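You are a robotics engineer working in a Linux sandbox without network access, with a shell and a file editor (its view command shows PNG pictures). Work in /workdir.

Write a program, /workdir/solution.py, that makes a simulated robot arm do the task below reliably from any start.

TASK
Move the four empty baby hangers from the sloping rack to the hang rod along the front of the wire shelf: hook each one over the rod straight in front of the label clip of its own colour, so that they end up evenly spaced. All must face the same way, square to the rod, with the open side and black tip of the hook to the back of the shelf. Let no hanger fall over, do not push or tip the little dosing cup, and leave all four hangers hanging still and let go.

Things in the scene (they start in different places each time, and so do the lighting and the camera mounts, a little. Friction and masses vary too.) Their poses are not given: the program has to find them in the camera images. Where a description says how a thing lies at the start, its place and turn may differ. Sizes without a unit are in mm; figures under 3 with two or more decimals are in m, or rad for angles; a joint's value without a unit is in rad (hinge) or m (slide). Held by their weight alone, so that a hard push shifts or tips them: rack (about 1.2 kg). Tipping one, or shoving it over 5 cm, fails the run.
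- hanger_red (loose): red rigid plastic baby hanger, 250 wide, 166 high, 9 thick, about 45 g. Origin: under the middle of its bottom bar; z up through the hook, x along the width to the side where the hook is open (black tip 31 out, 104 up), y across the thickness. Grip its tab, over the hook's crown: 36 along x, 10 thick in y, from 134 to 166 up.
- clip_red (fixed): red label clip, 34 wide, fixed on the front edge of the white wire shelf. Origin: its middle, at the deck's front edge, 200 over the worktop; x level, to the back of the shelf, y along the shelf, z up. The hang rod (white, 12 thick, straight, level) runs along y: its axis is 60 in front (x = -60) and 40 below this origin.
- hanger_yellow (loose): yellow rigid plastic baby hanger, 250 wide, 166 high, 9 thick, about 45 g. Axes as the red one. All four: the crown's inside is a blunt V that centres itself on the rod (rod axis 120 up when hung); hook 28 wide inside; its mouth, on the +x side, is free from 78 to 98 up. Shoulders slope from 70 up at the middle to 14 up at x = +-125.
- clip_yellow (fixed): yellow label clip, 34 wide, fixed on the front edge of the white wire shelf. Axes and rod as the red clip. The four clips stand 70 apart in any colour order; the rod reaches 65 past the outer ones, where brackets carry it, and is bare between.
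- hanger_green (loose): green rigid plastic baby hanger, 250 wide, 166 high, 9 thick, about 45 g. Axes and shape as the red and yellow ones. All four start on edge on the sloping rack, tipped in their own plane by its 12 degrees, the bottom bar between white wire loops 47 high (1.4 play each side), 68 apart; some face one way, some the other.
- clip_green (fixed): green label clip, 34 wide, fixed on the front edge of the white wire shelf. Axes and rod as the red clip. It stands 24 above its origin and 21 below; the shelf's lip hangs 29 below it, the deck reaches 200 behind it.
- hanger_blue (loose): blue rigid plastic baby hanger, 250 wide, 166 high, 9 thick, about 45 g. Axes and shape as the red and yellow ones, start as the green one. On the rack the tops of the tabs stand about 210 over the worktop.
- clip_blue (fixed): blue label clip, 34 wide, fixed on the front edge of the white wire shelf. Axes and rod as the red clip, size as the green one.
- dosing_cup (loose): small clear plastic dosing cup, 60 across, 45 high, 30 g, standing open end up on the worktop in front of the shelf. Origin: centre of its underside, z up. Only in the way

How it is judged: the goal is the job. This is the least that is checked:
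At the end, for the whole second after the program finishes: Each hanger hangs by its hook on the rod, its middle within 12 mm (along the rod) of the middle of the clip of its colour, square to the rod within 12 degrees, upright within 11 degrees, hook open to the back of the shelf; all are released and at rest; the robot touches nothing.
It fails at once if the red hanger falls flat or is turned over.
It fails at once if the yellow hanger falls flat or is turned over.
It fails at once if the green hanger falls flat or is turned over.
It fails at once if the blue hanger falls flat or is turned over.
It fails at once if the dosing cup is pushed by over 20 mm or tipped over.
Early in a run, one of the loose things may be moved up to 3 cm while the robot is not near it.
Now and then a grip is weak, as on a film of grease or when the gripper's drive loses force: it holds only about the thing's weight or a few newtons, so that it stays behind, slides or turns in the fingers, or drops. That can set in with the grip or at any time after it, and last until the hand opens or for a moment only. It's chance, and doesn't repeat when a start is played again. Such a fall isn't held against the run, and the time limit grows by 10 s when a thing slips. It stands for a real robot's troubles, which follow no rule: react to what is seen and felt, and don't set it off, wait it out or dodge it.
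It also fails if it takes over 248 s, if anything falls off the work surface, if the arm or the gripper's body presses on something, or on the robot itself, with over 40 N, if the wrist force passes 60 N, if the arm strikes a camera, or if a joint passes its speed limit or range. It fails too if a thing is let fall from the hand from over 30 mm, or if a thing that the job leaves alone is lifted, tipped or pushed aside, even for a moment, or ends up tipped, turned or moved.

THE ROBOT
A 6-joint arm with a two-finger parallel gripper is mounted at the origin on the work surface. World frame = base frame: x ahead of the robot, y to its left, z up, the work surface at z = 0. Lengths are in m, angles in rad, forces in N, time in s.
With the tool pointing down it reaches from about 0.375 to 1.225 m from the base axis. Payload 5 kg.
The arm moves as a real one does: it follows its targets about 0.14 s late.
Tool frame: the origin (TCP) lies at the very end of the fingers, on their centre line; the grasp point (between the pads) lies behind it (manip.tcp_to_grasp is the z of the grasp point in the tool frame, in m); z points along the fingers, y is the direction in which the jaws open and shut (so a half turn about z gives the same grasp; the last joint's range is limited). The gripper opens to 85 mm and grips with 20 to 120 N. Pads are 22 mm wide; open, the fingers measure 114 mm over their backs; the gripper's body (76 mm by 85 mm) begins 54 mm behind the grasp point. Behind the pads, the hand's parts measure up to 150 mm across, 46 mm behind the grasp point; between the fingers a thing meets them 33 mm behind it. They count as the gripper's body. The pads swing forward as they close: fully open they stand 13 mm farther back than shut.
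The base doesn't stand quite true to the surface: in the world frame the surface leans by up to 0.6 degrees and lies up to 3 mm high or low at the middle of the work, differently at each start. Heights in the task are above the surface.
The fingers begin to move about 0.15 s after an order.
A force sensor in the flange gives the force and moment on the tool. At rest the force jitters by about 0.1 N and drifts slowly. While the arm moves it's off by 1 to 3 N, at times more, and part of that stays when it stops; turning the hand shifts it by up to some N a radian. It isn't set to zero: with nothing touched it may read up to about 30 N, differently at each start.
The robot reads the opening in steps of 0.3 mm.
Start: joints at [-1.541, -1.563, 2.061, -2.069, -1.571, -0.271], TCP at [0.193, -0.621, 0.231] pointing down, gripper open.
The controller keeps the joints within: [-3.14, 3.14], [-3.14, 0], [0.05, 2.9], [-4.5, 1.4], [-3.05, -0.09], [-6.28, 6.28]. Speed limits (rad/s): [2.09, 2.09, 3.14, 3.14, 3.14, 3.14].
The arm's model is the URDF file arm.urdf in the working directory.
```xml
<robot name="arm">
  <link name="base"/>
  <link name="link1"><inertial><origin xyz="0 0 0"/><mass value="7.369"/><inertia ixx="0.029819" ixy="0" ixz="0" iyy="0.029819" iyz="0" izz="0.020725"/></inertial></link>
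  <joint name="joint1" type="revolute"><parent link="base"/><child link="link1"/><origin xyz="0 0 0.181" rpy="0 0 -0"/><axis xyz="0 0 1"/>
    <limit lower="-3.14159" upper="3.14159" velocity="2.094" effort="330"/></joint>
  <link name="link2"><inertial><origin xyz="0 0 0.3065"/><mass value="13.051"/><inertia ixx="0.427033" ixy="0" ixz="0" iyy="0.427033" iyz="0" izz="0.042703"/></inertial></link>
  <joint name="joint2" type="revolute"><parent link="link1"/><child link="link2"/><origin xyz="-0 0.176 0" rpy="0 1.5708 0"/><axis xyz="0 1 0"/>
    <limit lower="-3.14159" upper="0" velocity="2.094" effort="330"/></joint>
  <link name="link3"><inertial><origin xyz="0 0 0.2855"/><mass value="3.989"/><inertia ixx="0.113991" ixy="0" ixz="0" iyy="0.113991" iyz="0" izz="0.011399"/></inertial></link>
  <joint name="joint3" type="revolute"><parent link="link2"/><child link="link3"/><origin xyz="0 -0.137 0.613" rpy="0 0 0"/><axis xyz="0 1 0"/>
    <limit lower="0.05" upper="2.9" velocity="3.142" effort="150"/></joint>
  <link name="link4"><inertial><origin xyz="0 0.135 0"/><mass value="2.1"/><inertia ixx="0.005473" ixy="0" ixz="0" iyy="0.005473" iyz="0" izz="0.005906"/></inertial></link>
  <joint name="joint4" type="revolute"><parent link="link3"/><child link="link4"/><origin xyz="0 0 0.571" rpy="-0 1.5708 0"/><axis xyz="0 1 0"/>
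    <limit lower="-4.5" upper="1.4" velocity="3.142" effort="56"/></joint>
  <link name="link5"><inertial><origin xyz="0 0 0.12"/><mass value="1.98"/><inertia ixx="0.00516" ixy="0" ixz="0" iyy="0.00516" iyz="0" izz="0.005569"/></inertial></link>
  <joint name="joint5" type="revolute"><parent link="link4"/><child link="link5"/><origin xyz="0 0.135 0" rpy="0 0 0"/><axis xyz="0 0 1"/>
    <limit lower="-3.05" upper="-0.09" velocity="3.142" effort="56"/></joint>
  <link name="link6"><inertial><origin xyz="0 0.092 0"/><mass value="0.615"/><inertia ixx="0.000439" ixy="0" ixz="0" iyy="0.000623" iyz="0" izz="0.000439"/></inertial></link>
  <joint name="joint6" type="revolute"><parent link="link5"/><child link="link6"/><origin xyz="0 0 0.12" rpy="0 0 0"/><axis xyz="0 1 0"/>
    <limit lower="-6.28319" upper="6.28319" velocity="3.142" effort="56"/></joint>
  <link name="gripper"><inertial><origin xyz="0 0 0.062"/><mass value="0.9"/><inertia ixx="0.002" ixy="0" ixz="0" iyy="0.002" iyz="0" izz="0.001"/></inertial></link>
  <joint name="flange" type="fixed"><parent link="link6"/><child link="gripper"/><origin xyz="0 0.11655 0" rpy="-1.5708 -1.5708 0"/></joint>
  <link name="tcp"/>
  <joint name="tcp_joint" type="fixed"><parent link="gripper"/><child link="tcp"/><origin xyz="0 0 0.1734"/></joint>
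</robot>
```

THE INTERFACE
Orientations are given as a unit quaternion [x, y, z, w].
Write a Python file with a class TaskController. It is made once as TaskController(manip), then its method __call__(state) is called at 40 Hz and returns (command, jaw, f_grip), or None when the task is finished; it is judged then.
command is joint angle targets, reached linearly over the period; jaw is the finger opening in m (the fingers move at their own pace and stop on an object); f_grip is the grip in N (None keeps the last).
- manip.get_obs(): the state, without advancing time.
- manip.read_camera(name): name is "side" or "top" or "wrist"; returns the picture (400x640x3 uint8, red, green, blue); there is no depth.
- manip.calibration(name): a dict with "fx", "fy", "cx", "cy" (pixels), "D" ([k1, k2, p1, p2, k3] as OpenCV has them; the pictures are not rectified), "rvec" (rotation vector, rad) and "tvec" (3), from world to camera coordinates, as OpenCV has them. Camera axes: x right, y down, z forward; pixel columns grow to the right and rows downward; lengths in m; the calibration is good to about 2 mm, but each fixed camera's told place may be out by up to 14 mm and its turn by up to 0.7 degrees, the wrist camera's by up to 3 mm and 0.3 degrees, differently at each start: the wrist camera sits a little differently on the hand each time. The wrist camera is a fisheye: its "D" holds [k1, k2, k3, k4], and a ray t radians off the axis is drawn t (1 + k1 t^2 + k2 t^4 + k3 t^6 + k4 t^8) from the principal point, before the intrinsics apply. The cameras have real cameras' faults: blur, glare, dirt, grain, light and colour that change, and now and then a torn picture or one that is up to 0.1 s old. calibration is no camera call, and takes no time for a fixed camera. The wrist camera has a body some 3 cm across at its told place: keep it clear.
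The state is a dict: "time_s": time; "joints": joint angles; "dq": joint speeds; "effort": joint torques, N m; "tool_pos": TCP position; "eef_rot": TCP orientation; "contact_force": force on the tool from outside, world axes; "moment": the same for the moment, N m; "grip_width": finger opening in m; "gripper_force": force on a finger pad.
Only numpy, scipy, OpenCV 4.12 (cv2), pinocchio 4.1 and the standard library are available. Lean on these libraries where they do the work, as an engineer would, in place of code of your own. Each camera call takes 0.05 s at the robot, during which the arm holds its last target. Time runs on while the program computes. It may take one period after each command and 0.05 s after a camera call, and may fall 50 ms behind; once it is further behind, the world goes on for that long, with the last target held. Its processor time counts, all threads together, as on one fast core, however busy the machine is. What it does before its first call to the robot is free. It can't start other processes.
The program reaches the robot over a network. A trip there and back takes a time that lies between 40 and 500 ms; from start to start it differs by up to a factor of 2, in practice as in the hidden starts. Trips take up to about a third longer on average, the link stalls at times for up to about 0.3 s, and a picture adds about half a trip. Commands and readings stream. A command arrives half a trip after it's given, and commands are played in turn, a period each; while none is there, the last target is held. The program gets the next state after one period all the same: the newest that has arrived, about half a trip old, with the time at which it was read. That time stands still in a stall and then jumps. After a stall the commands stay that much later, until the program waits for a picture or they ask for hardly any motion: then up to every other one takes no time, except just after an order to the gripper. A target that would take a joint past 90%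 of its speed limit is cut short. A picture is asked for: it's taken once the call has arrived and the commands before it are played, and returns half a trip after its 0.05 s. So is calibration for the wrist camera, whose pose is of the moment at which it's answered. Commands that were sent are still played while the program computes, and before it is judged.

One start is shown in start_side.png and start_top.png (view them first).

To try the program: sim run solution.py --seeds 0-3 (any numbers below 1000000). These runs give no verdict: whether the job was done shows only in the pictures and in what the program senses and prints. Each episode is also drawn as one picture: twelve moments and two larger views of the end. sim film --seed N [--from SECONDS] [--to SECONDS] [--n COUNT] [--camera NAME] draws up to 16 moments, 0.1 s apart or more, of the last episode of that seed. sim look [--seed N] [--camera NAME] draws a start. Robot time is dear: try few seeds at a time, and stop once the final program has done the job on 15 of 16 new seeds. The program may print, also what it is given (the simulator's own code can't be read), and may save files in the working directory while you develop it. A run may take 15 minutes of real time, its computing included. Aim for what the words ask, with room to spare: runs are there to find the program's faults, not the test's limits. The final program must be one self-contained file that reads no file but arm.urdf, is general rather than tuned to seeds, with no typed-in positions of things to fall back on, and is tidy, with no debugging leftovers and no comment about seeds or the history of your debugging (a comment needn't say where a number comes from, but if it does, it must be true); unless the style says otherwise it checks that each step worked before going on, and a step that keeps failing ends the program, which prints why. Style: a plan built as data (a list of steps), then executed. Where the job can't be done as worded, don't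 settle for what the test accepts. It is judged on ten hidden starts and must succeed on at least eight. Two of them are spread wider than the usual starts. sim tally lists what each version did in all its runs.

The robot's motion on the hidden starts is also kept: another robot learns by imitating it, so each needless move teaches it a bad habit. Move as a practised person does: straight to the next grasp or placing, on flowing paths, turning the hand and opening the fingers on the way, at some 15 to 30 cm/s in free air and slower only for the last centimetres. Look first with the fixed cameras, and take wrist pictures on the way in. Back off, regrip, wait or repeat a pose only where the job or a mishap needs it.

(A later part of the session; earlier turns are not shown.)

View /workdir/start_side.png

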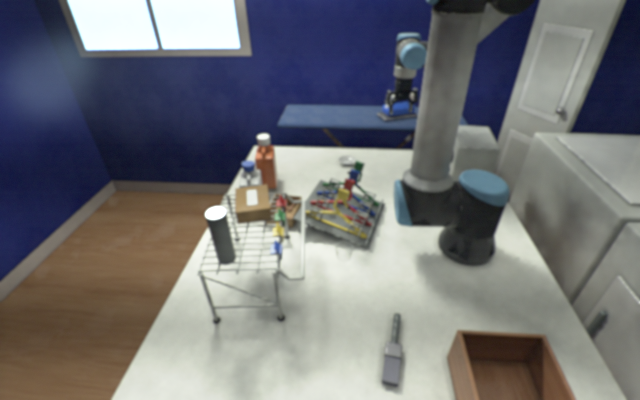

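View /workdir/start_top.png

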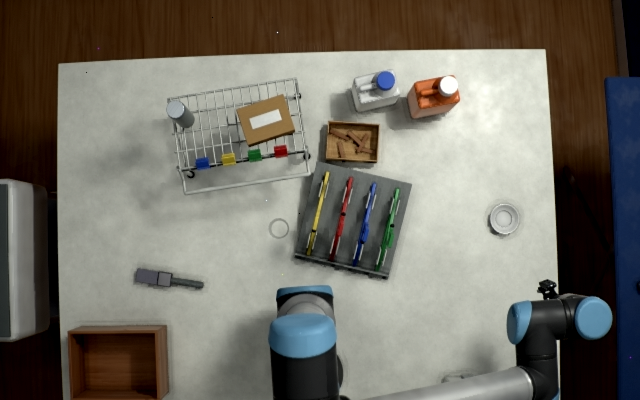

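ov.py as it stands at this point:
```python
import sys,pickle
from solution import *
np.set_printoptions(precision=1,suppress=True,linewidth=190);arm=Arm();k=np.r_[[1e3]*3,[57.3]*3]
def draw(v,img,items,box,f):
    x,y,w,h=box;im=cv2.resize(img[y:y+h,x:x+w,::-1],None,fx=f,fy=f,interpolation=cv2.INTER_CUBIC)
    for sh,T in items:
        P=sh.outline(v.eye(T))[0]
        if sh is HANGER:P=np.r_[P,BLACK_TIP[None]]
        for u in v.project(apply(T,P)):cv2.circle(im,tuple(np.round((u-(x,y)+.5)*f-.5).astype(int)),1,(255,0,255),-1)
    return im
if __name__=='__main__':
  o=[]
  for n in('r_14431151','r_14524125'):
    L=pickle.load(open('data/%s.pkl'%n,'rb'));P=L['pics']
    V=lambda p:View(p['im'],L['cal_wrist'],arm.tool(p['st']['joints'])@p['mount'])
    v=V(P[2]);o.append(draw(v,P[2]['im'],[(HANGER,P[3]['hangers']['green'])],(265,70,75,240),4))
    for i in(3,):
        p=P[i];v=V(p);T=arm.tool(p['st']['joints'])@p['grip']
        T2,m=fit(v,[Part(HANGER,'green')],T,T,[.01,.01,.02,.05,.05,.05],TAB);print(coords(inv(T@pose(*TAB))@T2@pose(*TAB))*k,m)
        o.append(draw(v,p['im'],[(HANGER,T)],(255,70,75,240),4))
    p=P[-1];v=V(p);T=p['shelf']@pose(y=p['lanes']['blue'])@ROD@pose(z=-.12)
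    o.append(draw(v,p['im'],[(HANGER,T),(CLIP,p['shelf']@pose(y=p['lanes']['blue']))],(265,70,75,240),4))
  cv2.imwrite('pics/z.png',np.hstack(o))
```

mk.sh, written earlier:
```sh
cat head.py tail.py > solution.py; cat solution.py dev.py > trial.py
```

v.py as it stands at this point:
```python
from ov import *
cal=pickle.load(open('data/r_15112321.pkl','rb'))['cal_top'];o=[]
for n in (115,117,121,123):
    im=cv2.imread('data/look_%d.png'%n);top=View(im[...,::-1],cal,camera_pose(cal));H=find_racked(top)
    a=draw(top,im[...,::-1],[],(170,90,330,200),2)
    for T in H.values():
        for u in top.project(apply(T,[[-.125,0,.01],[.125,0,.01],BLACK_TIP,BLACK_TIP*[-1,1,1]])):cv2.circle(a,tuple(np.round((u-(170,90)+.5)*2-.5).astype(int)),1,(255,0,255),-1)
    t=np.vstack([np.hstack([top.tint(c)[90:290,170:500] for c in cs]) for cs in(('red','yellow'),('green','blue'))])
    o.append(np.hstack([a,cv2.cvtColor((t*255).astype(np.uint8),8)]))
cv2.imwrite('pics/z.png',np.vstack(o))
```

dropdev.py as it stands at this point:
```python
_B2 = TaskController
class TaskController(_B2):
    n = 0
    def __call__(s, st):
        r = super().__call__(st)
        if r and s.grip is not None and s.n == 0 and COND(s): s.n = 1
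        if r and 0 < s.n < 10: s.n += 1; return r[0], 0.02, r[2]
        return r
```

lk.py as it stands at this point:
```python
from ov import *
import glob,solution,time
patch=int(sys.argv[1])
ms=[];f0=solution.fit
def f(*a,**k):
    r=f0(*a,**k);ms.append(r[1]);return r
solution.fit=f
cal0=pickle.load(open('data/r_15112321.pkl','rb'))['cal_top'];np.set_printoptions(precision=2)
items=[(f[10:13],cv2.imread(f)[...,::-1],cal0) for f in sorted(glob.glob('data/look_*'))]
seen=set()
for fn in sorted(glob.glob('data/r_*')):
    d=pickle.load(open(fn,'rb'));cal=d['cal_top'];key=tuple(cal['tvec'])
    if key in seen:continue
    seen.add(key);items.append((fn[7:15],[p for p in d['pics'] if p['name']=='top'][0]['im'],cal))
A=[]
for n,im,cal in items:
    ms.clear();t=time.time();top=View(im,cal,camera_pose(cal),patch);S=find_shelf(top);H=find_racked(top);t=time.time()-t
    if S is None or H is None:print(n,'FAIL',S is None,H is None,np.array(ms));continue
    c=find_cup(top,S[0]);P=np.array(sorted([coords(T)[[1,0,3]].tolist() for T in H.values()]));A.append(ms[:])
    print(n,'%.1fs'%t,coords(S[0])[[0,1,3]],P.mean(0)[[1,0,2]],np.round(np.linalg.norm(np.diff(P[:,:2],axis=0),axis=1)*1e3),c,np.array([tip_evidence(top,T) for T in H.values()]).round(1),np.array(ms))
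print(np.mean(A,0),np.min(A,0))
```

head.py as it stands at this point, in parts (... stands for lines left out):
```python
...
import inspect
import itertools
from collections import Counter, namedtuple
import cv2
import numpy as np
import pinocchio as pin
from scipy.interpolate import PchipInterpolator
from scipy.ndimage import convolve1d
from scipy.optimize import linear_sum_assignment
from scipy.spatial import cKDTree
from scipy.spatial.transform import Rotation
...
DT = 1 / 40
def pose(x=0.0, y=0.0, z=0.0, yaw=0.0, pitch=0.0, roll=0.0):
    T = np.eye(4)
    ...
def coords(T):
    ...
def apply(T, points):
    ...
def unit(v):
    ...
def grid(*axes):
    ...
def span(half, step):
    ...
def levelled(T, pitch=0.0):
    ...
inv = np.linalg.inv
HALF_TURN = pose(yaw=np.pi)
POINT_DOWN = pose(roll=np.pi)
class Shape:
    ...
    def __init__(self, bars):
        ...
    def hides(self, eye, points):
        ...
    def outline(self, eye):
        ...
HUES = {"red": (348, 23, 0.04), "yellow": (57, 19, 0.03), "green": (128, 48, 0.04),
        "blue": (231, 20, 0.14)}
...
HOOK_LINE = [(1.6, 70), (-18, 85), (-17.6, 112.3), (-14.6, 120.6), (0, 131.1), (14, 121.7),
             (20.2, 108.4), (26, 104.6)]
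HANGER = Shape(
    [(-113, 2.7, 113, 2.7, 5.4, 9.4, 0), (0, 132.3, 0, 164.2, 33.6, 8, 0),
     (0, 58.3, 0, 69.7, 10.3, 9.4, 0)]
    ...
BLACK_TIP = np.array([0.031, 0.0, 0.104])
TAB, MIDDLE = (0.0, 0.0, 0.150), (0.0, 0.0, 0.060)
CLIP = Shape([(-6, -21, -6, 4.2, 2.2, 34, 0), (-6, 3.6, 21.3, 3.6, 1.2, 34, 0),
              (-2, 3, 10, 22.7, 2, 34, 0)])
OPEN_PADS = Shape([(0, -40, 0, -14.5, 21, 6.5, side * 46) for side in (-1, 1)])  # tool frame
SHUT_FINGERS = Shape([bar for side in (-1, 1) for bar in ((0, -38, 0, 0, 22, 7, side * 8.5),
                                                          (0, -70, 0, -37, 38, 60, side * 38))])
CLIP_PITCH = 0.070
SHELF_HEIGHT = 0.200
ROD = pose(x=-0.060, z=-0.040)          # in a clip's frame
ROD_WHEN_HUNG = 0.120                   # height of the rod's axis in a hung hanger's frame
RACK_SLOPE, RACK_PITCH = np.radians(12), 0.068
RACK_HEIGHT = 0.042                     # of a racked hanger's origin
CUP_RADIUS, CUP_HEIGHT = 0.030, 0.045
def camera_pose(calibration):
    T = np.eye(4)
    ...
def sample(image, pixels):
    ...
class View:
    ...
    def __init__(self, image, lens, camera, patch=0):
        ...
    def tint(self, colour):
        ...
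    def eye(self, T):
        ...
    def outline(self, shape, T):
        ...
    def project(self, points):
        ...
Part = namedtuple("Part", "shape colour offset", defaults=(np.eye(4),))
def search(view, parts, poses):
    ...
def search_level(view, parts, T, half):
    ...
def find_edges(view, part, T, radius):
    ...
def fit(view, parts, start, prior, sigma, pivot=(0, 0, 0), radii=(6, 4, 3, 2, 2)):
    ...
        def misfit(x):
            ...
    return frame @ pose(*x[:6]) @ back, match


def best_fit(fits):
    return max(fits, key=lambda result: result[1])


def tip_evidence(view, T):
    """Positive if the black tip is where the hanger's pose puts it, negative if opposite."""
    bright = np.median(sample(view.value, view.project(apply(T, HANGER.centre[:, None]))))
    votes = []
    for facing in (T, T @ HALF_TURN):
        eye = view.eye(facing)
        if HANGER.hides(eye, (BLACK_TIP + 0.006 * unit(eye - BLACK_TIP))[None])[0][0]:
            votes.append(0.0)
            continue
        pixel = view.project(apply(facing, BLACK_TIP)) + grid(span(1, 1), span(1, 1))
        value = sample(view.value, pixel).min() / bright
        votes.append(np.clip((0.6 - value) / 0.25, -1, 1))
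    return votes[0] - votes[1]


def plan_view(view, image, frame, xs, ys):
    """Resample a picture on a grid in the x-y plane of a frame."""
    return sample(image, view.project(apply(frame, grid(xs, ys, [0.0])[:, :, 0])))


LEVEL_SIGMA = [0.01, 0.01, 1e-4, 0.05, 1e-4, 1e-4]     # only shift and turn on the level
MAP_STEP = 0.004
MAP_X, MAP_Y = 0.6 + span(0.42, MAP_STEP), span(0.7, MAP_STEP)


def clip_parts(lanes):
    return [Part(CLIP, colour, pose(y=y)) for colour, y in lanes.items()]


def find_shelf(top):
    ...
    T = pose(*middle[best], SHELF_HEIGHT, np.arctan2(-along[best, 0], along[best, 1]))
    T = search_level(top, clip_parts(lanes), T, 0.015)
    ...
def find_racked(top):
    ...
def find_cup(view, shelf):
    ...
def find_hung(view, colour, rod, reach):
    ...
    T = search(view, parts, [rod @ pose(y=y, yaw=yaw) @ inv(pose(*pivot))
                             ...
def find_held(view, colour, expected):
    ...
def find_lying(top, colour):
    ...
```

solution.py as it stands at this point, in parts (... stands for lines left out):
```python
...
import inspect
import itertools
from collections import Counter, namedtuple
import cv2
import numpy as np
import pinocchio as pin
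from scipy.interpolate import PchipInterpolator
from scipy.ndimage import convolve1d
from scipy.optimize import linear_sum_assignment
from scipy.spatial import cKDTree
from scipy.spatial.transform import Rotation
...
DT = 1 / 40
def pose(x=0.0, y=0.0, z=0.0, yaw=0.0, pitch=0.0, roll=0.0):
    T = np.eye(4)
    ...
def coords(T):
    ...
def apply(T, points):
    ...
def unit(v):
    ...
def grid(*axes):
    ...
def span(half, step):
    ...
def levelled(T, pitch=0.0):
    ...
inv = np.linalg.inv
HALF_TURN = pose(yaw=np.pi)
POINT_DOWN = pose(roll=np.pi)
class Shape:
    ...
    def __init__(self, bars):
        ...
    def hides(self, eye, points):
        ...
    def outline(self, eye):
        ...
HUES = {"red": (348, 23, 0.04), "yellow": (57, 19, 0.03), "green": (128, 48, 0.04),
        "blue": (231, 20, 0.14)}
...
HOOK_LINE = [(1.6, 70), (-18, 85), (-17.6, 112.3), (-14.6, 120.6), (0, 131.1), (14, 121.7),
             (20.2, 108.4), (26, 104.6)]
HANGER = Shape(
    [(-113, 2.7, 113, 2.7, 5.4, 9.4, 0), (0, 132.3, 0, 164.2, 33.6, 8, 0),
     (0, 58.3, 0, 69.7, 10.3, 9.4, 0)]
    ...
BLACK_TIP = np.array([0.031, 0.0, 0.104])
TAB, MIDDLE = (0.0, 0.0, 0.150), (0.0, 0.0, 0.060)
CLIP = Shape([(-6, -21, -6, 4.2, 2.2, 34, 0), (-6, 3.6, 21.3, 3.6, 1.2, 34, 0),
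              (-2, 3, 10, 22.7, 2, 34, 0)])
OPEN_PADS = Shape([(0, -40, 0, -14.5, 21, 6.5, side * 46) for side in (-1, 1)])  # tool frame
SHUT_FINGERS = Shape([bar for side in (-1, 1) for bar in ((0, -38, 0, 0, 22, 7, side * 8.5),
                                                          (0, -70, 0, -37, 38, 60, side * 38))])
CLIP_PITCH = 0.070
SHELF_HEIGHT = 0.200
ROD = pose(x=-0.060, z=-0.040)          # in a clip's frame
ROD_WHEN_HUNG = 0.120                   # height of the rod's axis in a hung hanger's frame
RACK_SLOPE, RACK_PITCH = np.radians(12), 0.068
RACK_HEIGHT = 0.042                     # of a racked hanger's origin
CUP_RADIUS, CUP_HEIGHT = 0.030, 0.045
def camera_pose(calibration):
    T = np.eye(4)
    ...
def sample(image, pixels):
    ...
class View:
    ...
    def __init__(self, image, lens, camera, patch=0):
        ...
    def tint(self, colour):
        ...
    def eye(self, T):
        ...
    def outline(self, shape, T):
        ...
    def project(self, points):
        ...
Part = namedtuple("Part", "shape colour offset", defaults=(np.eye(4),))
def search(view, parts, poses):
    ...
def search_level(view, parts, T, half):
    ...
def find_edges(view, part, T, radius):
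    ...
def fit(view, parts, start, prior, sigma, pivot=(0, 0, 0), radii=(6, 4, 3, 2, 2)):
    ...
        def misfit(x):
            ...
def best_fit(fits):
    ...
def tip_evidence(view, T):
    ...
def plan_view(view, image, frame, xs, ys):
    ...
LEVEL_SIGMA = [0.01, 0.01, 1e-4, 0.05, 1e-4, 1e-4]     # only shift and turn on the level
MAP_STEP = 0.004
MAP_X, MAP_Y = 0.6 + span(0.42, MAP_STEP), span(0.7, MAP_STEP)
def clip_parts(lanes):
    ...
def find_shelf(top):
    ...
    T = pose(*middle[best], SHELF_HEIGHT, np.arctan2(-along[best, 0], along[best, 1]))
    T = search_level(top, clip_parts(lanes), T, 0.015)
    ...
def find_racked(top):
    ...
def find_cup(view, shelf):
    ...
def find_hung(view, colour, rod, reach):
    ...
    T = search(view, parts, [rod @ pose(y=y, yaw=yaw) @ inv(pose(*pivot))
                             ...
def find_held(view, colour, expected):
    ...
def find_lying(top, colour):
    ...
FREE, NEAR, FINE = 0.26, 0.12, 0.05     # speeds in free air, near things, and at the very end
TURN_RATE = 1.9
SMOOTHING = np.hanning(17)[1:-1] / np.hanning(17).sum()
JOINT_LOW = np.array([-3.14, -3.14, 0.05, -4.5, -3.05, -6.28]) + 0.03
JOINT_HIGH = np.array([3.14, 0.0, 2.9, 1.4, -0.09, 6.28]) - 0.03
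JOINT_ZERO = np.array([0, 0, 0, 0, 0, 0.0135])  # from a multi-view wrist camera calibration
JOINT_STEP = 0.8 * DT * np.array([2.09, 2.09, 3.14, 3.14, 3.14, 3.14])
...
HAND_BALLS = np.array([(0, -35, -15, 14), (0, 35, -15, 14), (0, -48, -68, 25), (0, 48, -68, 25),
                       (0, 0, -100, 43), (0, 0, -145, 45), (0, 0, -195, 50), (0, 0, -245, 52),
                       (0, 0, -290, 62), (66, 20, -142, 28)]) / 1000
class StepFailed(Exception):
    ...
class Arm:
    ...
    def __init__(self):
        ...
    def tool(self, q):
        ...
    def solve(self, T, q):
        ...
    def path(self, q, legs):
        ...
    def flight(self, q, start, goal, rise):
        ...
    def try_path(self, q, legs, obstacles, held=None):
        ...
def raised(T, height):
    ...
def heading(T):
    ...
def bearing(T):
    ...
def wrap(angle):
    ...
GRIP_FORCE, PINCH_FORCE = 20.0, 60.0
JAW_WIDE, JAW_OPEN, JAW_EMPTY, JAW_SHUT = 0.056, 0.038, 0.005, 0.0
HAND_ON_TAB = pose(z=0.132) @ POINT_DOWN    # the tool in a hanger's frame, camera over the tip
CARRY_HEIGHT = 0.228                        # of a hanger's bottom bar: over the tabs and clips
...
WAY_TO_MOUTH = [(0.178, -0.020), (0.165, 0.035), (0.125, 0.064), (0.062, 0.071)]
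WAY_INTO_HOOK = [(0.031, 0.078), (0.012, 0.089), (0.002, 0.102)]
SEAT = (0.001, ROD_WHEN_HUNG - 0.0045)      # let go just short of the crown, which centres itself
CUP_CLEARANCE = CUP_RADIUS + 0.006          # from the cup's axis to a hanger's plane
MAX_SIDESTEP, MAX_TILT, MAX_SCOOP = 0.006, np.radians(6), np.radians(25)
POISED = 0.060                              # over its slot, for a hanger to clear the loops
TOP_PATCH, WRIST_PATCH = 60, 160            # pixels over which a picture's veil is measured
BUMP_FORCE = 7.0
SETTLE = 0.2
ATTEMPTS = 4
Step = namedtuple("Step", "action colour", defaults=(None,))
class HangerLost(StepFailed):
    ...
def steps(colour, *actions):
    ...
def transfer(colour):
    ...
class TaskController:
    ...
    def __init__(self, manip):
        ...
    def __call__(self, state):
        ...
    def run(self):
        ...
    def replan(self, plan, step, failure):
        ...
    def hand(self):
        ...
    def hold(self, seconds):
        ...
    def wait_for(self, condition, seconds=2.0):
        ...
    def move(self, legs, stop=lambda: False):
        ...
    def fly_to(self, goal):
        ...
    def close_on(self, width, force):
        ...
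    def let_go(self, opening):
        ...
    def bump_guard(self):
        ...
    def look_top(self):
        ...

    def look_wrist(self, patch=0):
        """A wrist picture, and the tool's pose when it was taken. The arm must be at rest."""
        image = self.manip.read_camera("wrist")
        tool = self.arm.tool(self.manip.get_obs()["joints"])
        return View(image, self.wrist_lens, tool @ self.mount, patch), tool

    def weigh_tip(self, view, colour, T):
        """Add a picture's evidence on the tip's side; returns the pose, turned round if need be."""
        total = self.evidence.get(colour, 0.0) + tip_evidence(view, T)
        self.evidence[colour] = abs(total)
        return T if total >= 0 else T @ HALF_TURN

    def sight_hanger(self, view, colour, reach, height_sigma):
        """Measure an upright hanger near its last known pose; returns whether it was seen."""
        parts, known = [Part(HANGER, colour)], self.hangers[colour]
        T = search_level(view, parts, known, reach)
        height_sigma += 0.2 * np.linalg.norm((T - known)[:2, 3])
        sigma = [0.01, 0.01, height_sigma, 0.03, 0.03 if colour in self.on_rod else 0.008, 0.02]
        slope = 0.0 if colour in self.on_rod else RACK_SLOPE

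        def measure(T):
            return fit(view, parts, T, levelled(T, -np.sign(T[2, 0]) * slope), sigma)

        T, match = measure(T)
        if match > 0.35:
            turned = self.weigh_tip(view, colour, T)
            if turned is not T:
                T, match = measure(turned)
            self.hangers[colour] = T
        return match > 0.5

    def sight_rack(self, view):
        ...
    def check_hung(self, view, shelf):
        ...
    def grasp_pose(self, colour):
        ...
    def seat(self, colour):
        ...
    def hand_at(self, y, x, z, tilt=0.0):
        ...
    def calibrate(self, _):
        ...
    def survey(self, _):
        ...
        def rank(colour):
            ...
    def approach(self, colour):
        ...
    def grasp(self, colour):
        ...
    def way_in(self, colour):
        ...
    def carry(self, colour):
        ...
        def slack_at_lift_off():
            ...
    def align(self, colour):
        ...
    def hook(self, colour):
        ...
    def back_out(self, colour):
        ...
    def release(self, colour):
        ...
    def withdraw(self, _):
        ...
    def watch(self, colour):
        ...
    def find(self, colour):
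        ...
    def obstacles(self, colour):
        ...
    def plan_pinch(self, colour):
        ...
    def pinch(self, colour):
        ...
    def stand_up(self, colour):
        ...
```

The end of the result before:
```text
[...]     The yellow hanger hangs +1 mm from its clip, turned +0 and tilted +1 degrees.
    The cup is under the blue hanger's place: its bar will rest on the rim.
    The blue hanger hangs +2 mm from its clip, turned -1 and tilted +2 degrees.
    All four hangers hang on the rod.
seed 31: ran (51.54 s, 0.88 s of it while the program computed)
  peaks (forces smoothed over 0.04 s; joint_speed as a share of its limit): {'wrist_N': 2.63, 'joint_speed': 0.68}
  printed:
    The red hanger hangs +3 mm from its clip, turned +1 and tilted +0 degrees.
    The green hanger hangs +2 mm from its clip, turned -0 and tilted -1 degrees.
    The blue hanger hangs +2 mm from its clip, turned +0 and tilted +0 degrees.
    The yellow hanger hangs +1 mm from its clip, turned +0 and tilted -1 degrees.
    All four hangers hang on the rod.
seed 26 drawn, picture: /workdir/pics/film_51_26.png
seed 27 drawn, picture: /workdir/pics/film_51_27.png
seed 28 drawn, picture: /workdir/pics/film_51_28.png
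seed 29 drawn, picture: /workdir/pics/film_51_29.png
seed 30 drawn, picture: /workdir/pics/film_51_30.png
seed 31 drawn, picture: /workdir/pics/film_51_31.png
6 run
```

```bash
cd /workdir && sim film --seed 28 --from 19 --to 26.6 --n 16 --camera wrist; sim film --seed 28 --from 19 --to 26.6 --n 16 --camera side
```

View /workdir/pics/film_51_28.png

```text
picture: /workdir/pics/part_1_28.png
picture: /workdir/pics/part_2_28.png
```

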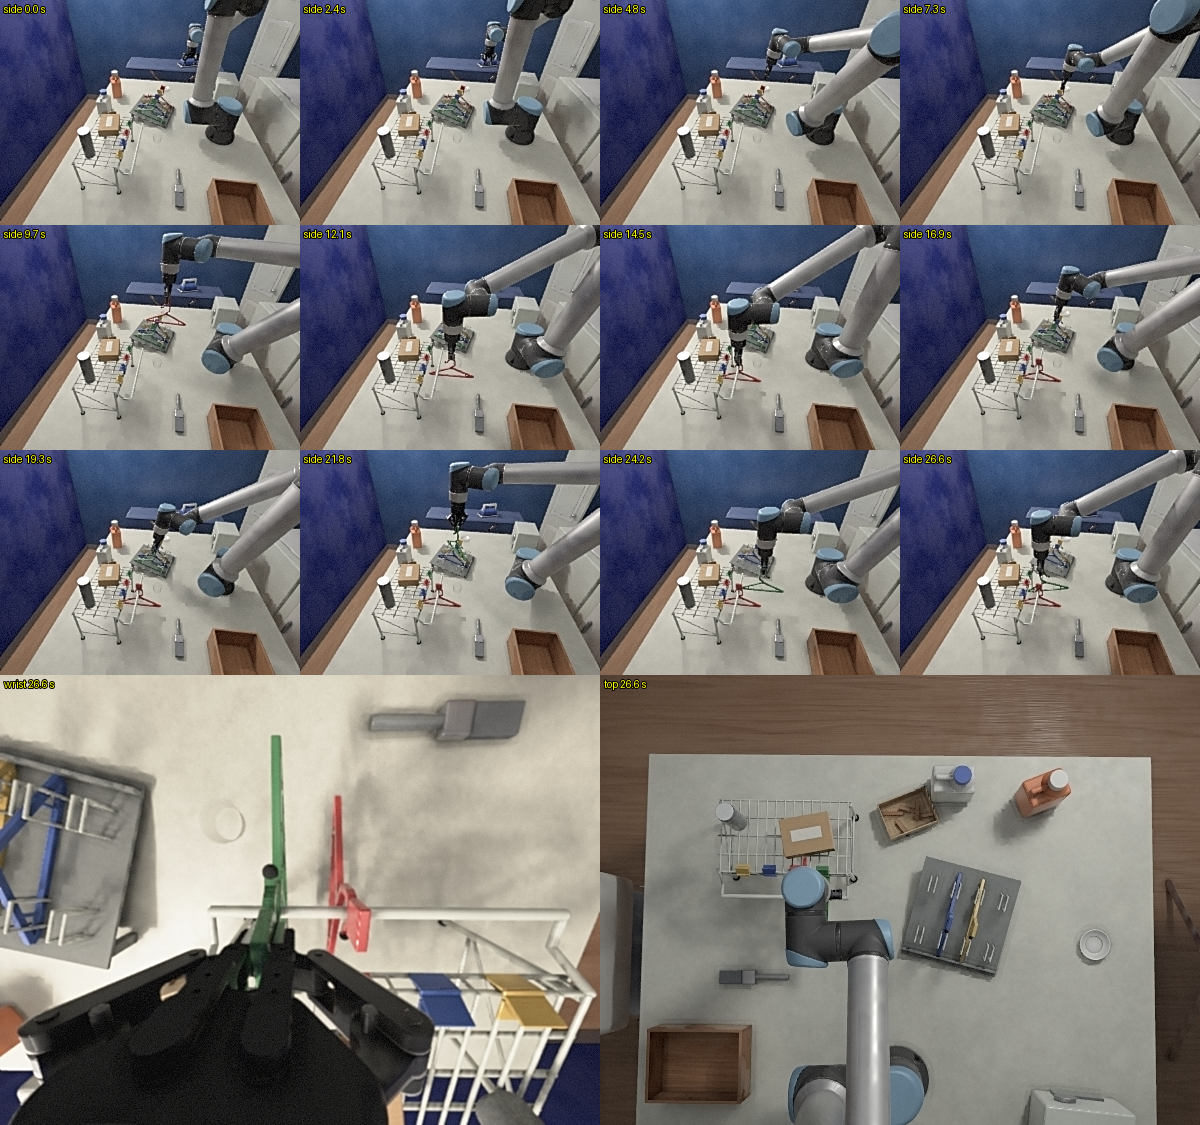

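View /workdir/pics/part_1_28.png

```bash
cd /workdir && sim run trial.py --seeds 28
```

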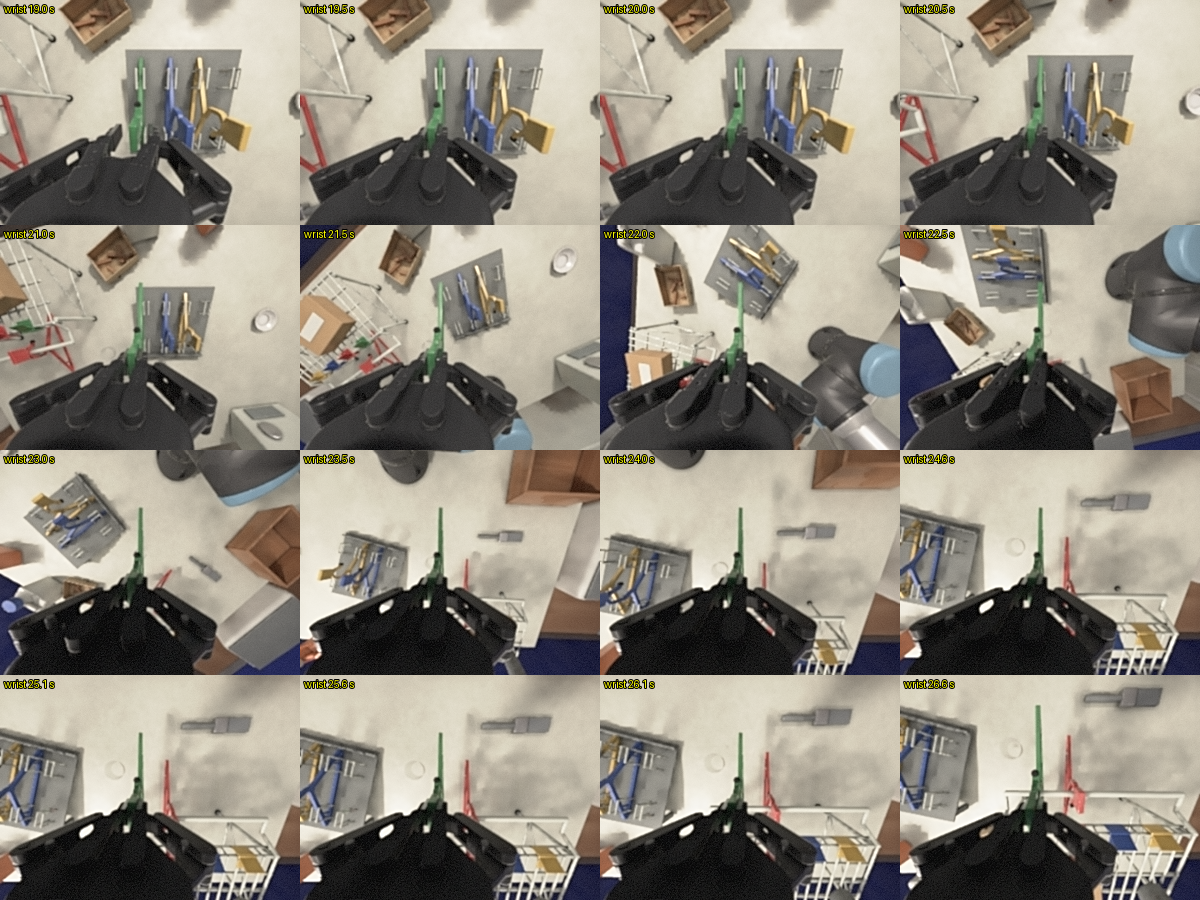

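```text
seed 28: stopped at 26.76 s: the force at the wrist passed 60 N (26.76 s, 0.92 s of it while the program computed)
  peaks (forces smoothed over 0.04 s; joint_speed as a share of its limit): {'wrist_N': 60.14, 'joint_speed': 0.63}
  printed:
    The red hanger hangs +2 mm from its clip, turned -0 and tilted -1 degrees.
    Step hook green failed: the hanger bumped into something.
seed 28 drawn, picture: /workdir/pics/film_52_28.png
1 run
```

```bash
cd /workdir && sed 's/r = super().__call__(st)/r = None if sum(p["name"]=="wrist" for p in s.log["pics"])>=5 else super().__call__(st)/' trial.py > t2.py && sim run t2.py --seeds 28 && export OMP_NUM_THREADS=1 && cat > te.py <<'E'
from ov import *
import glob
d=pickle.load(open(sorted(glob.glob('data/r_*'),key=__import__('os').path.getmtime)[-1],'rb'));P=d['pics'];o=[]
for i,p in enumerate(P):
    H=P[min(i+1,len(P)-1)]['hangers']
    if not H:continue
    if p['name']=='top':v=View(p['im'],d['cal_top'],camera_pose(d['cal_top']),60)
    else:v=View(p['im'],d['cal_wrist'],arm.tool(p['st']['joints'])@p['mount'],160)
    print(i,p['name'],{c:(round(T[0,0]),round(float(tip_evidence(v,T)),2)) for c,T in H.items()})
    T=H['green'] if p['grip'] is None or i<5 else arm.tool(p['st']['joints'])@p['grip']
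    u=v.project(apply(T,(0,0,.1))).astype(int)
    w,f=(25,8) if p['name']=='top' else (100,2)
    if i!=4:o.append(np.vstack([draw(v,p['im'],it,(u[0]-w//2,u[1]-w,w,2*w),f) for it in([],[(HANGER,T)])]))
cv2.imwrite('pics/z.png',np.hstack(o))
E
python3 te.py
```

View /workdir/pics/z.png

```text
seed 28: ran (26.86 s, 0.92 s of it while the program computed)
  peaks (forces smoothed over 0.04 s; joint_speed as a share of its limit): {'wrist_N': 1.7, 'joint_speed': 0.64}
  printed:
    The red hanger hangs +2 mm from its clip, turned -0 and tilted -0 degrees.
    log r_17014519
seed 28 drawn, picture: /workdir/pics/film_53_28.png
1 run
1 top {'red': (1, 0.8), 'yellow': (-1, 0.23), 'green': (1, 0.0), 'blue': (-1, 1.92)}
2 top {'red': (1, 0.91), 'yellow': (-1, 0.26), 'green': (1, 0.0), 'blue': (-1, 1.92)}
3 wrist {'red': (1, -0.06), 'yellow': (-1, 1.18), 'green': (1, 0.0), 'blue': (-1, 1.0)}
4 wrist {'red': (1, 0.0), 'yellow': (-1, nan), 'green': (1, 2.0), 'blue': (-1, nan)}
5 top {'red': (1, 0.81), 'yellow': (-1, 0.0), 'green': (1, 0.39), 'blue': (-1, 0.0)}
6 wrist {'red': (1, 0.92), 'yellow': (-1, 1.18), 'green': (-1, 0.59), 'blue': (-1, 0.95)}
7 wrist {'red': (1, 0.9), 'yellow': (-1, nan), 'green': (-1, 0.59), 'blue': (-1, -1.68)}
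/workdir/solution.py:309: RuntimeWarning: invalid value encountered in scalar divide
  value = sample(view.value, pixel).min() / bright
```

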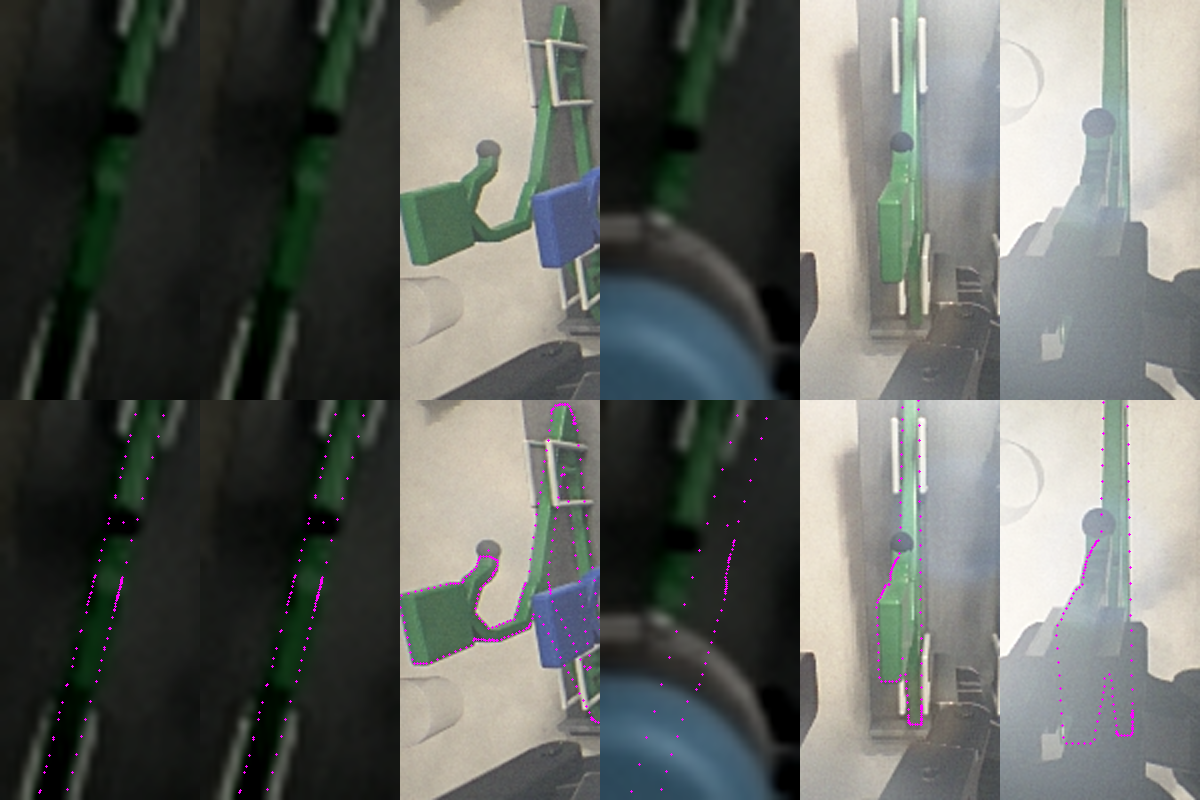

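```bash
cd /workdir && export OMP_NUM_THREADS=1 OPENBLAS_NUM_THREADS=1; cat > ds.py <<'E'
from ov import *
import glob
D=[]
cal0=pickle.load(open('data/r_15112321.pkl','rb'))['cal_top']
def addtop(n,im,cal):
    v=View(im,cal,camera_pose(cal),60)
    for c,T in find_racked(v).items():D.append(dict(kind='top',n=n,c=c,im=im,cal=cal,cam=camera_pose(cal),patch=60,T=T))
for f in sorted(glob.glob('data/look_*')):addtop(f[10:13],cv2.imread(f)[...,::-1],cal0)
seen=set()
for fn in sorted(glob.glob('data/r_*'))[::-1]:
    d=pickle.load(open(fn,'rb'));key=tuple(d['cal_top']['tvec']);P=d['pics']
    if fn[7:11] in('1451',):continue
    if key not in seen:addtop(fn[7:15],[p for p in P if p['name']=='top'][0]['im'],d['cal_top'])
    seen.add(key);first=True
    for i,p in enumerate(P[:-1]):
        if p['name']!='wrist' or not p['hangers'] or p['mount'] is None or p['grip'] is not None:continue
        tool=arm.tool(p['st']['joints']);H=P[i+1]['hangers'];v=View(p['im'],d['cal_wrist'],tool@p['mount'],160)
        c0=min(H,key=lambda c:np.linalg.norm(apply(H[c],TAB)-tool[:3,3]))
        for c in (H if first else [c0]):
            T=H[c]
            if abs(abs(T[2,0])-.2)>.05 or abs(T[2,2])<.9 or T[1,3]>0.08:continue
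            if T[2,0]<0:T=T@HALF_TURN
            T2,m=fit(v,[Part(HANGER,c)],T,T,[.01,.01,.003,.03,.008,.02])
            if m>.35:D.append(dict(kind='over' if c==c0 else 'side',n=fn[7:15]+':%d'%i,c=c,im=p['im'],cal=d['cal_wrist'],cam=tool@p['mount'],patch=160,T=T2))
        first=False
pickle.dump(D,open('data/ds.pkl','wb'));print(Counter(x['kind'] for x in D))
E
python3 ds.py; cat > ev.py <<'E'
from ov import *
D=pickle.load(open('data/ds.pkl','rb'))
def blob(view,T,pct=25,R=.010,slack=1.5):
    out=[]
    for facing in (T,T@HALF_TURN):
        eye=view.eye(facing)
        if HANGER.hides(eye,(BLACK_TIP+.006*unit(eye-BLACK_TIP))[None])[0][0]:out.append(np.nan);continue
        px=view.lens['fx']/np.linalg.norm(eye-BLACK_TIP)
        c=view.project(apply(facing,BLACK_TIP))+grid(span(slack,slack/2),span(slack,slack/2)).reshape(-1,1,2)
        a=np.arange(12)*np.pi/6;circle=np.c_[np.cos(a),np.sin(a)]*px
        inner=sample(view.value,c+.002*circle).mean(1);ring=np.percentile(sample(view.value,c+R*circle),pct,axis=1)
        out.append((1-inner/ring).max())
    return out
if __name__=='__main__':
  np.set_printoptions(precision=2)
  V=[View(x['im'],x['cal'],x['cam'],x['patch']) for x in D]
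  sg=np.array([1 if x['c'] in('red','green') else -1 for x in D]);K=np.array([x['kind'] for x in D])
  old=np.array([tip_evidence(v,x['T']) for v,x in zip(V,D)])*sg
  for kd in('top','over','side'):print('old',kd,np.sort(old[K==kd])[:12])
  for pct in(10,25,50):
    B=np.array([blob(v,x['T'] if s>0 else x['T']@HALF_TURN,pct) for v,x,s in zip(V,D,sg)])
    for kd in('top','over','side'):
        t,f=B[K==kd].T;print(pct,kd,'true lo',np.sort(t)[:10],'hidden',np.isnan(t).sum(),len(t),'\n     false hi',-np.sort(-f)[:10],'hidden',np.isnan(f).sum())
E
python3 ev.py
```

```text
Counter({'top': 224, 'over': 82, 'side': 57})
old top [-0. -0. -0. -0. -0. -0.  0. -0. -0. -0. -0. -0.]
old over [-0.86 -0.72 -0.61 -0.51 -0.25 -0.24 -0.21 -0.06 -0.06  0.02  0.06  0.11]
old side [0.   0.15 0.49 0.7  0.74 0.8  0.9  0.94 0.99 1.02 1.03 1.08]
10 top true lo [-0.21 -0.2  -0.06 -0.04 -0.    0.    0.07  0.08  0.14  0.15] hidden 0 224 
     false hi [0.46 0.32 0.23 0.21 0.2  0.17 0.17 0.16 0.16 0.15] hidden 0
10 over true lo [-0.05 -0.04  0.06  0.15  0.17  0.17  0.18  0.19  0.27  0.29] hidden 24 82 
     false hi [ 0.56  0.17  0.04  0.01  0.01  0.01  0.   -0.   -0.01 -0.04] hidden 52
10 side true lo [0.   0.09 0.11 0.14 0.19 0.2  0.22 0.22 0.33 0.34] hidden 0 57 
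     false hi [0.14 0.13 0.12 0.1  0.06 0.04 0.04 0.01 0.01 0.01] hidden 0
25 top true lo [-0.17  0.01  0.08  0.16  0.17  0.18  0.19  0.21  0.21  0.23] hidden 0 224 
     false hi [0.5  0.49 0.47 0.44 0.33 0.31 0.29 0.28 0.27 0.27] hidden 0
25 over true lo [-0.02  0.07  0.11  0.22  0.23  0.28  0.29  0.29  0.29  0.34] hidden 24 82 
     false hi [0.57 0.19 0.13 0.12 0.11 0.11 0.05 0.03 0.02 0.02] hidden 52
25 side true lo [0.15 0.22 0.23 0.23 0.24 0.24 0.24 0.36 0.41 0.42] hidden 0 57 
     false hi [0.24 0.24 0.24 0.22 0.14 0.12 0.12 0.1  0.09 0.07] hidden 0
50 top true lo [0.13 0.18 0.19 0.22 0.23 0.24 0.24 0.26 0.26 0.26] hidden 0 224 
     false hi [0.71 0.65 0.63 0.62 0.62 0.56 0.53 0.51 0.51 0.48] hidden 0
50 over true lo [0.04 0.23 0.25 0.28 0.29 0.36 0.36 0.37 0.37 0.37] hidden 24 82 
     false hi [0.64 0.24 0.24 0.24 0.23 0.18 0.17 0.15 0.15 0.14] hidden 52
50 side true lo [0.17 0.31 0.31 0.31 0.33 0.33 0.34 0.45 0.45 0.45] hidden 0 57 
     false hi [0.36 0.33 0.29 0.28 0.28 0.26 0.24 0.19 0.17 0.16] hidden 0
```

```bash
cd /workdir && export OMP_NUM_THREADS=1 OPENBLAS_NUM_THREADS=1; cat > ev2.py <<'E'
from ev import *
np.set_printoptions(precision=2)
o=[];M={'over':[],'side':[]}
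for x in D:
    if x['kind']=='top':continue
    v=View(x['im'],x['cal'],x['cam'],x['patch']);T=x['T'] if x['c'] in('red','green') else x['T']@HALF_TURN
    F=[fit(v,[Part(HANGER,x['c'])],S,S,[.01,.01,.0012,.03,.008,.02]) for S in(T,T@HALF_TURN)]
    t,f=blob(v,T);M[x['kind']].append(F[0][1]-F[1][1])
    if t<.25 or f>.15:
        print(x['n'],x['kind'],x['c'],np.array([t,f,F[0][1],F[1][1]]))
        u=np.clip(v.project(apply(T,(0,0,.1))).astype(int),(50,70),(590,330))
        im=draw(v,x['im'],[],(u[0]-45,u[1]-70,90,140),2)
        for S,col in((T,(255,0,255)),(T@HALF_TURN,(255,255,0))):cv2.circle(im,tuple(np.int32((v.project(apply(S,BLACK_TIP))-(u[0]-45,u[1]-70))*2)),2,col,-1)
        o.append(im)
for kd in M:print(kd,np.sort(M[kd]))
o+=[o[0]*0]*(-len(o)%7)
cv2.imwrite('pics/z.png',np.vstack([np.hstack(o[i:i+7]) for i in range(0,len(o),7)]))
E
python3 ev2.py
```

View /workdir/pics/z.png

```text
17014519:3 over red [0.07  nan 0.98 0.92]
17014519:3 side green [ 0.23 -0.01  0.74  0.57]
17014519:3 side blue [0.24 0.03 0.78 0.6 ]
17014519:6 over green [0.11  nan 0.82 0.78]
16057800:16 over yellow [-0.02   nan  0.95  0.97]
15866860:13 over blue [ nan 0.57 0.93 0.96]
15665916:3 side green [ 0.24 -0.03  0.91  0.74]
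15665916:6 over green [0.22  nan 0.93 0.89]
15429161:3 side green [ 0.24 -0.03  0.9   0.75]
15347218:3 side blue [0.15 0.02 0.74 0.69]
15337346:3 side yellow [0.61 0.22 0.84 0.67]
15284999:3 side green [0.59 0.24 0.85 0.82]
15284999:11 over blue [ nan 0.19 1.   1.  ]
15279522:3 side yellow [0.56 0.24 0.73 0.61]
15277181:3 side red [0.6  0.24 0.83 0.7 ]
15273227:3 side green [ 0.23 -0.02  0.91  0.74]
15273227:6 over green [0.23  nan 0.92 0.87]
15113243:3 side blue [0.22 0.12 0.8  0.61]
over [-0.03 -0.02 -0.02 -0.02 -0.01 -0.   -0.    0.    0.    0.    0.01  0.01  0.01  0.01  0.01  0.01  0.02  0.02  0.02  0.02  0.02  0.02  0.02  0.02  0.02  0.02  0.02  0.02  0.03  0.03  0.03
  0.03  0.03  0.03  0.03  0.03  0.03  0.03  0.03  0.03  0.03  0.03  0.03  0.03  0.03  0.03  0.03  0.03  0.03  0.03  0.04  0.04  0.04  0.04  0.04  0.04  0.04  0.04  0.04  0.04  0.04  0.04
  0.04  0.04  0.04  0.04  0.04  0.04  0.04  0.05  0.05  0.05  0.05  0.05  0.05  0.05  0.06  0.06  0.06  0.06  0.07  0.16]
side [0.02 0.02 0.03 0.03 0.03 0.04 0.05 0.06 0.06 0.07 0.08 0.08 0.09 0.09 0.09 0.11 0.11 0.12 0.13 0.13 0.14 0.14 0.15 0.15 0.15 0.15 0.15 0.16 0.16 0.16 0.16 0.16 0.16 0.16 0.17 0.17 0.17
 0.17 0.17 0.17 0.17 0.17 0.18 0.18 0.18 0.18 0.18 0.18 0.19 0.19 0.19 0.19 0.19 0.19 0.19 0.2  0.21]
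```

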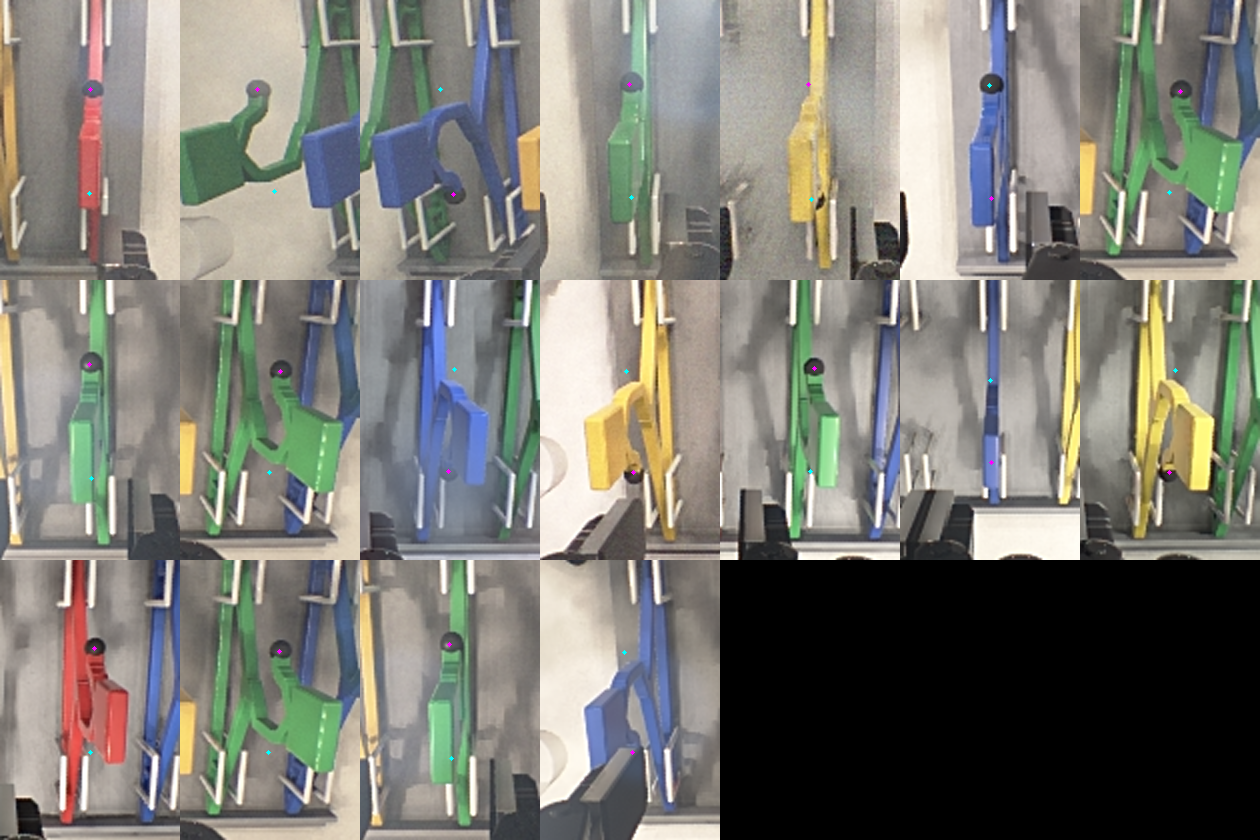

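```bash
cd /workdir && export OMP_NUM_THREADS=1 OPENBLAS_NUM_THREADS=1; python3 - <<'E'
s=open('head.py').read()
a=s.index('def tip_evidence');b=s.index('def plan_view')
s=s[:a]+'''def tip_evidence(view, T):
    """Positive if the black tip is where the hanger's pose puts it, negative if opposite.

    Haze can turn the tip grey, so it is known by being darker than the ring around it.
    """
    angles = np.radians(np.arange(0, 360, 30))
    votes = []
    for facing in (T, T @ HALF_TURN):
        eye = view.eye(facing)
        if HANGER.hides(eye, (BLACK_TIP + 0.006 * unit(eye - BLACK_TIP))[None])[0][0]:
            votes.append(0.0)
            continue
        slack = grid(span(1.5, 0.75), span(1.5, 0.75)).reshape(-1, 1, 2)
        centres = view.project(apply(facing, BLACK_TIP)) + slack
        scale = view.lens["fx"] / np.linalg.norm(eye - BLACK_TIP)
        spot, ring = (sample(view.value, centres + radius * scale * np.c_[np.cos(angles),
                                                                          np.sin(angles)])
                      for radius in (0.002, 0.010))
        contrast = 1 - spot.mean(1) / (np.percentile(ring, 30, axis=1) + 1e-6)
        votes.append((max(contrast.max(), 0) - 0.15) / 0.25)
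    return votes[0] - votes[1]


'''+s[b:]
s=s.replace('''        spot, ring = (sample(view.value, centres + radius * scale * np.c_[np.cos(angles),
                                                                          np.sin(angles)])
                      for radius in (0.002, 0.010))''','''        spot, ring = (sample(view.value, centres + r * scale * circle) for r in (0.002, 0.010))''')
s=s.replace('''    votes = []
    for facing''','''    circle = np.c_[np.cos(angles), np.sin(angles)]
    slack = grid(span(1.5, 0.75), span(1.5, 0.75)).reshape(-1, 1, 2)
    votes = []
    for facing''').replace('''            continue
        slack = grid(span(1.5, 0.75), span(1.5, 0.75)).reshape(-1, 1, 2)
''','''            continue
''')
open('head.py','w').write(s)
s=open('tail.py').read()
def r(a,b):
    global s
    assert s.count(a)==1,a
    s=s.replace(a,b)
r('''    def weigh_tip(self, view, colour, T):
        """Add a picture's evidence on the tip's side; returns the pose, turned round if need be."""
        total = self.evidence.get(colour, 0.0) + tip_evidence(view, T)
''','''    def weigh_tip(self, view, colour, T, outline_evidence=0.0):
        """Add a picture's evidence on the tip's side; returns the pose, turned round if need be."""
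        total = self.evidence.get(colour, 0.0) + tip_evidence(view, T) + outline_evidence
''')
r('''        if match > 0.35:
            turned = self.weigh_tip(view, colour, T)
            if turned is not T:
                T, match = measure(turned)
            self.hangers[colour] = T
''','''        if match > 0.35:
            turned, turned_match = measure(T @ HALF_TURN)
            if self.weigh_tip(view, colour, T, 10 * (match - turned_match)) is not T:
                T, match = turned, turned_match
            self.hangers[colour] = T
''')
open('tail.py','w').write(s)
E
sh mk.sh; cat > ev3.py <<'E'
from ov import *
np.set_printoptions(precision=2)
D=pickle.load(open('data/ds.pkl','rb'));rng=np.random.default_rng(0)
for haze in(0,.35,.55):
  R={'top':[],'over':[],'side':[]}
  for x in D:
    if x['n'] in('16057800:16','15866860:13') or (haze and (x['kind']=='top' or x['n'].startswith('170'))):continue
    im=np.uint8(np.clip(x['im']*(1-haze)+haze*np.array([200,205,215])+(rng.normal(0,4,x['im'].shape) if haze else 0),0,255))
    v=View(im,x['cal'],x['cam'],x['patch']);T=x['T'];s=1 if x['c'] in('red','green') else -1;e=0
    if x['kind']!='top':
        if s>0:T=T@HALF_TURN       # start from the wrong facing
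        s=-1
        sg=[.01,.01,.0012,.03,.008,.02];T,m=fit(v,[Part(HANGER,x['c'])],T,T,sg);S=T@HALF_TURN;e=10*(m-fit(v,[Part(HANGER,x['c'])],S,S,sg)[1])
    R[x['kind']].append(s*(e+tip_evidence(v,T)))
  for kd in R:
    if R[kd]:print(haze,kd,len(R[kd]),np.sort(R[kd])[:12],np.median(R[kd]).round(2))
E
python3 ev3.py
```

```text
0 top 224 [-0.04 -0.    0.19  0.31  0.76  0.81  0.87  0.89  0.91  0.92  0.92  0.94] 2.13
0 over 80 [-0.16  0.36  0.38  0.41  0.45  0.48  0.6   0.61  0.65  0.69  0.72  0.73] 1.59
0 side 57 [0.99 1.49 1.49 2.06 2.31 2.34 2.45 2.62 2.64 2.66 2.66 2.66] 3.2
0.35 over 78 [-0.    0.17  0.22  0.25  0.29  0.33  0.35  0.45  0.49  0.52  0.53  0.54] 0.86
0.35 side 54 [0.87 0.91 1.38 1.57 1.69 1.81 1.81 1.84 1.84 1.92 1.93 1.93] 2.5
0.55 over 78 [-0.22 -0.03  0.02  0.09  0.2   0.21  0.22  0.24  0.25  0.25  0.27  0.28] 0.65
0.55 side 54 [0.19 0.7  0.71 0.78 1.2  1.23 1.24 1.37 1.37 1.37 1.39 1.43] 1.9
```

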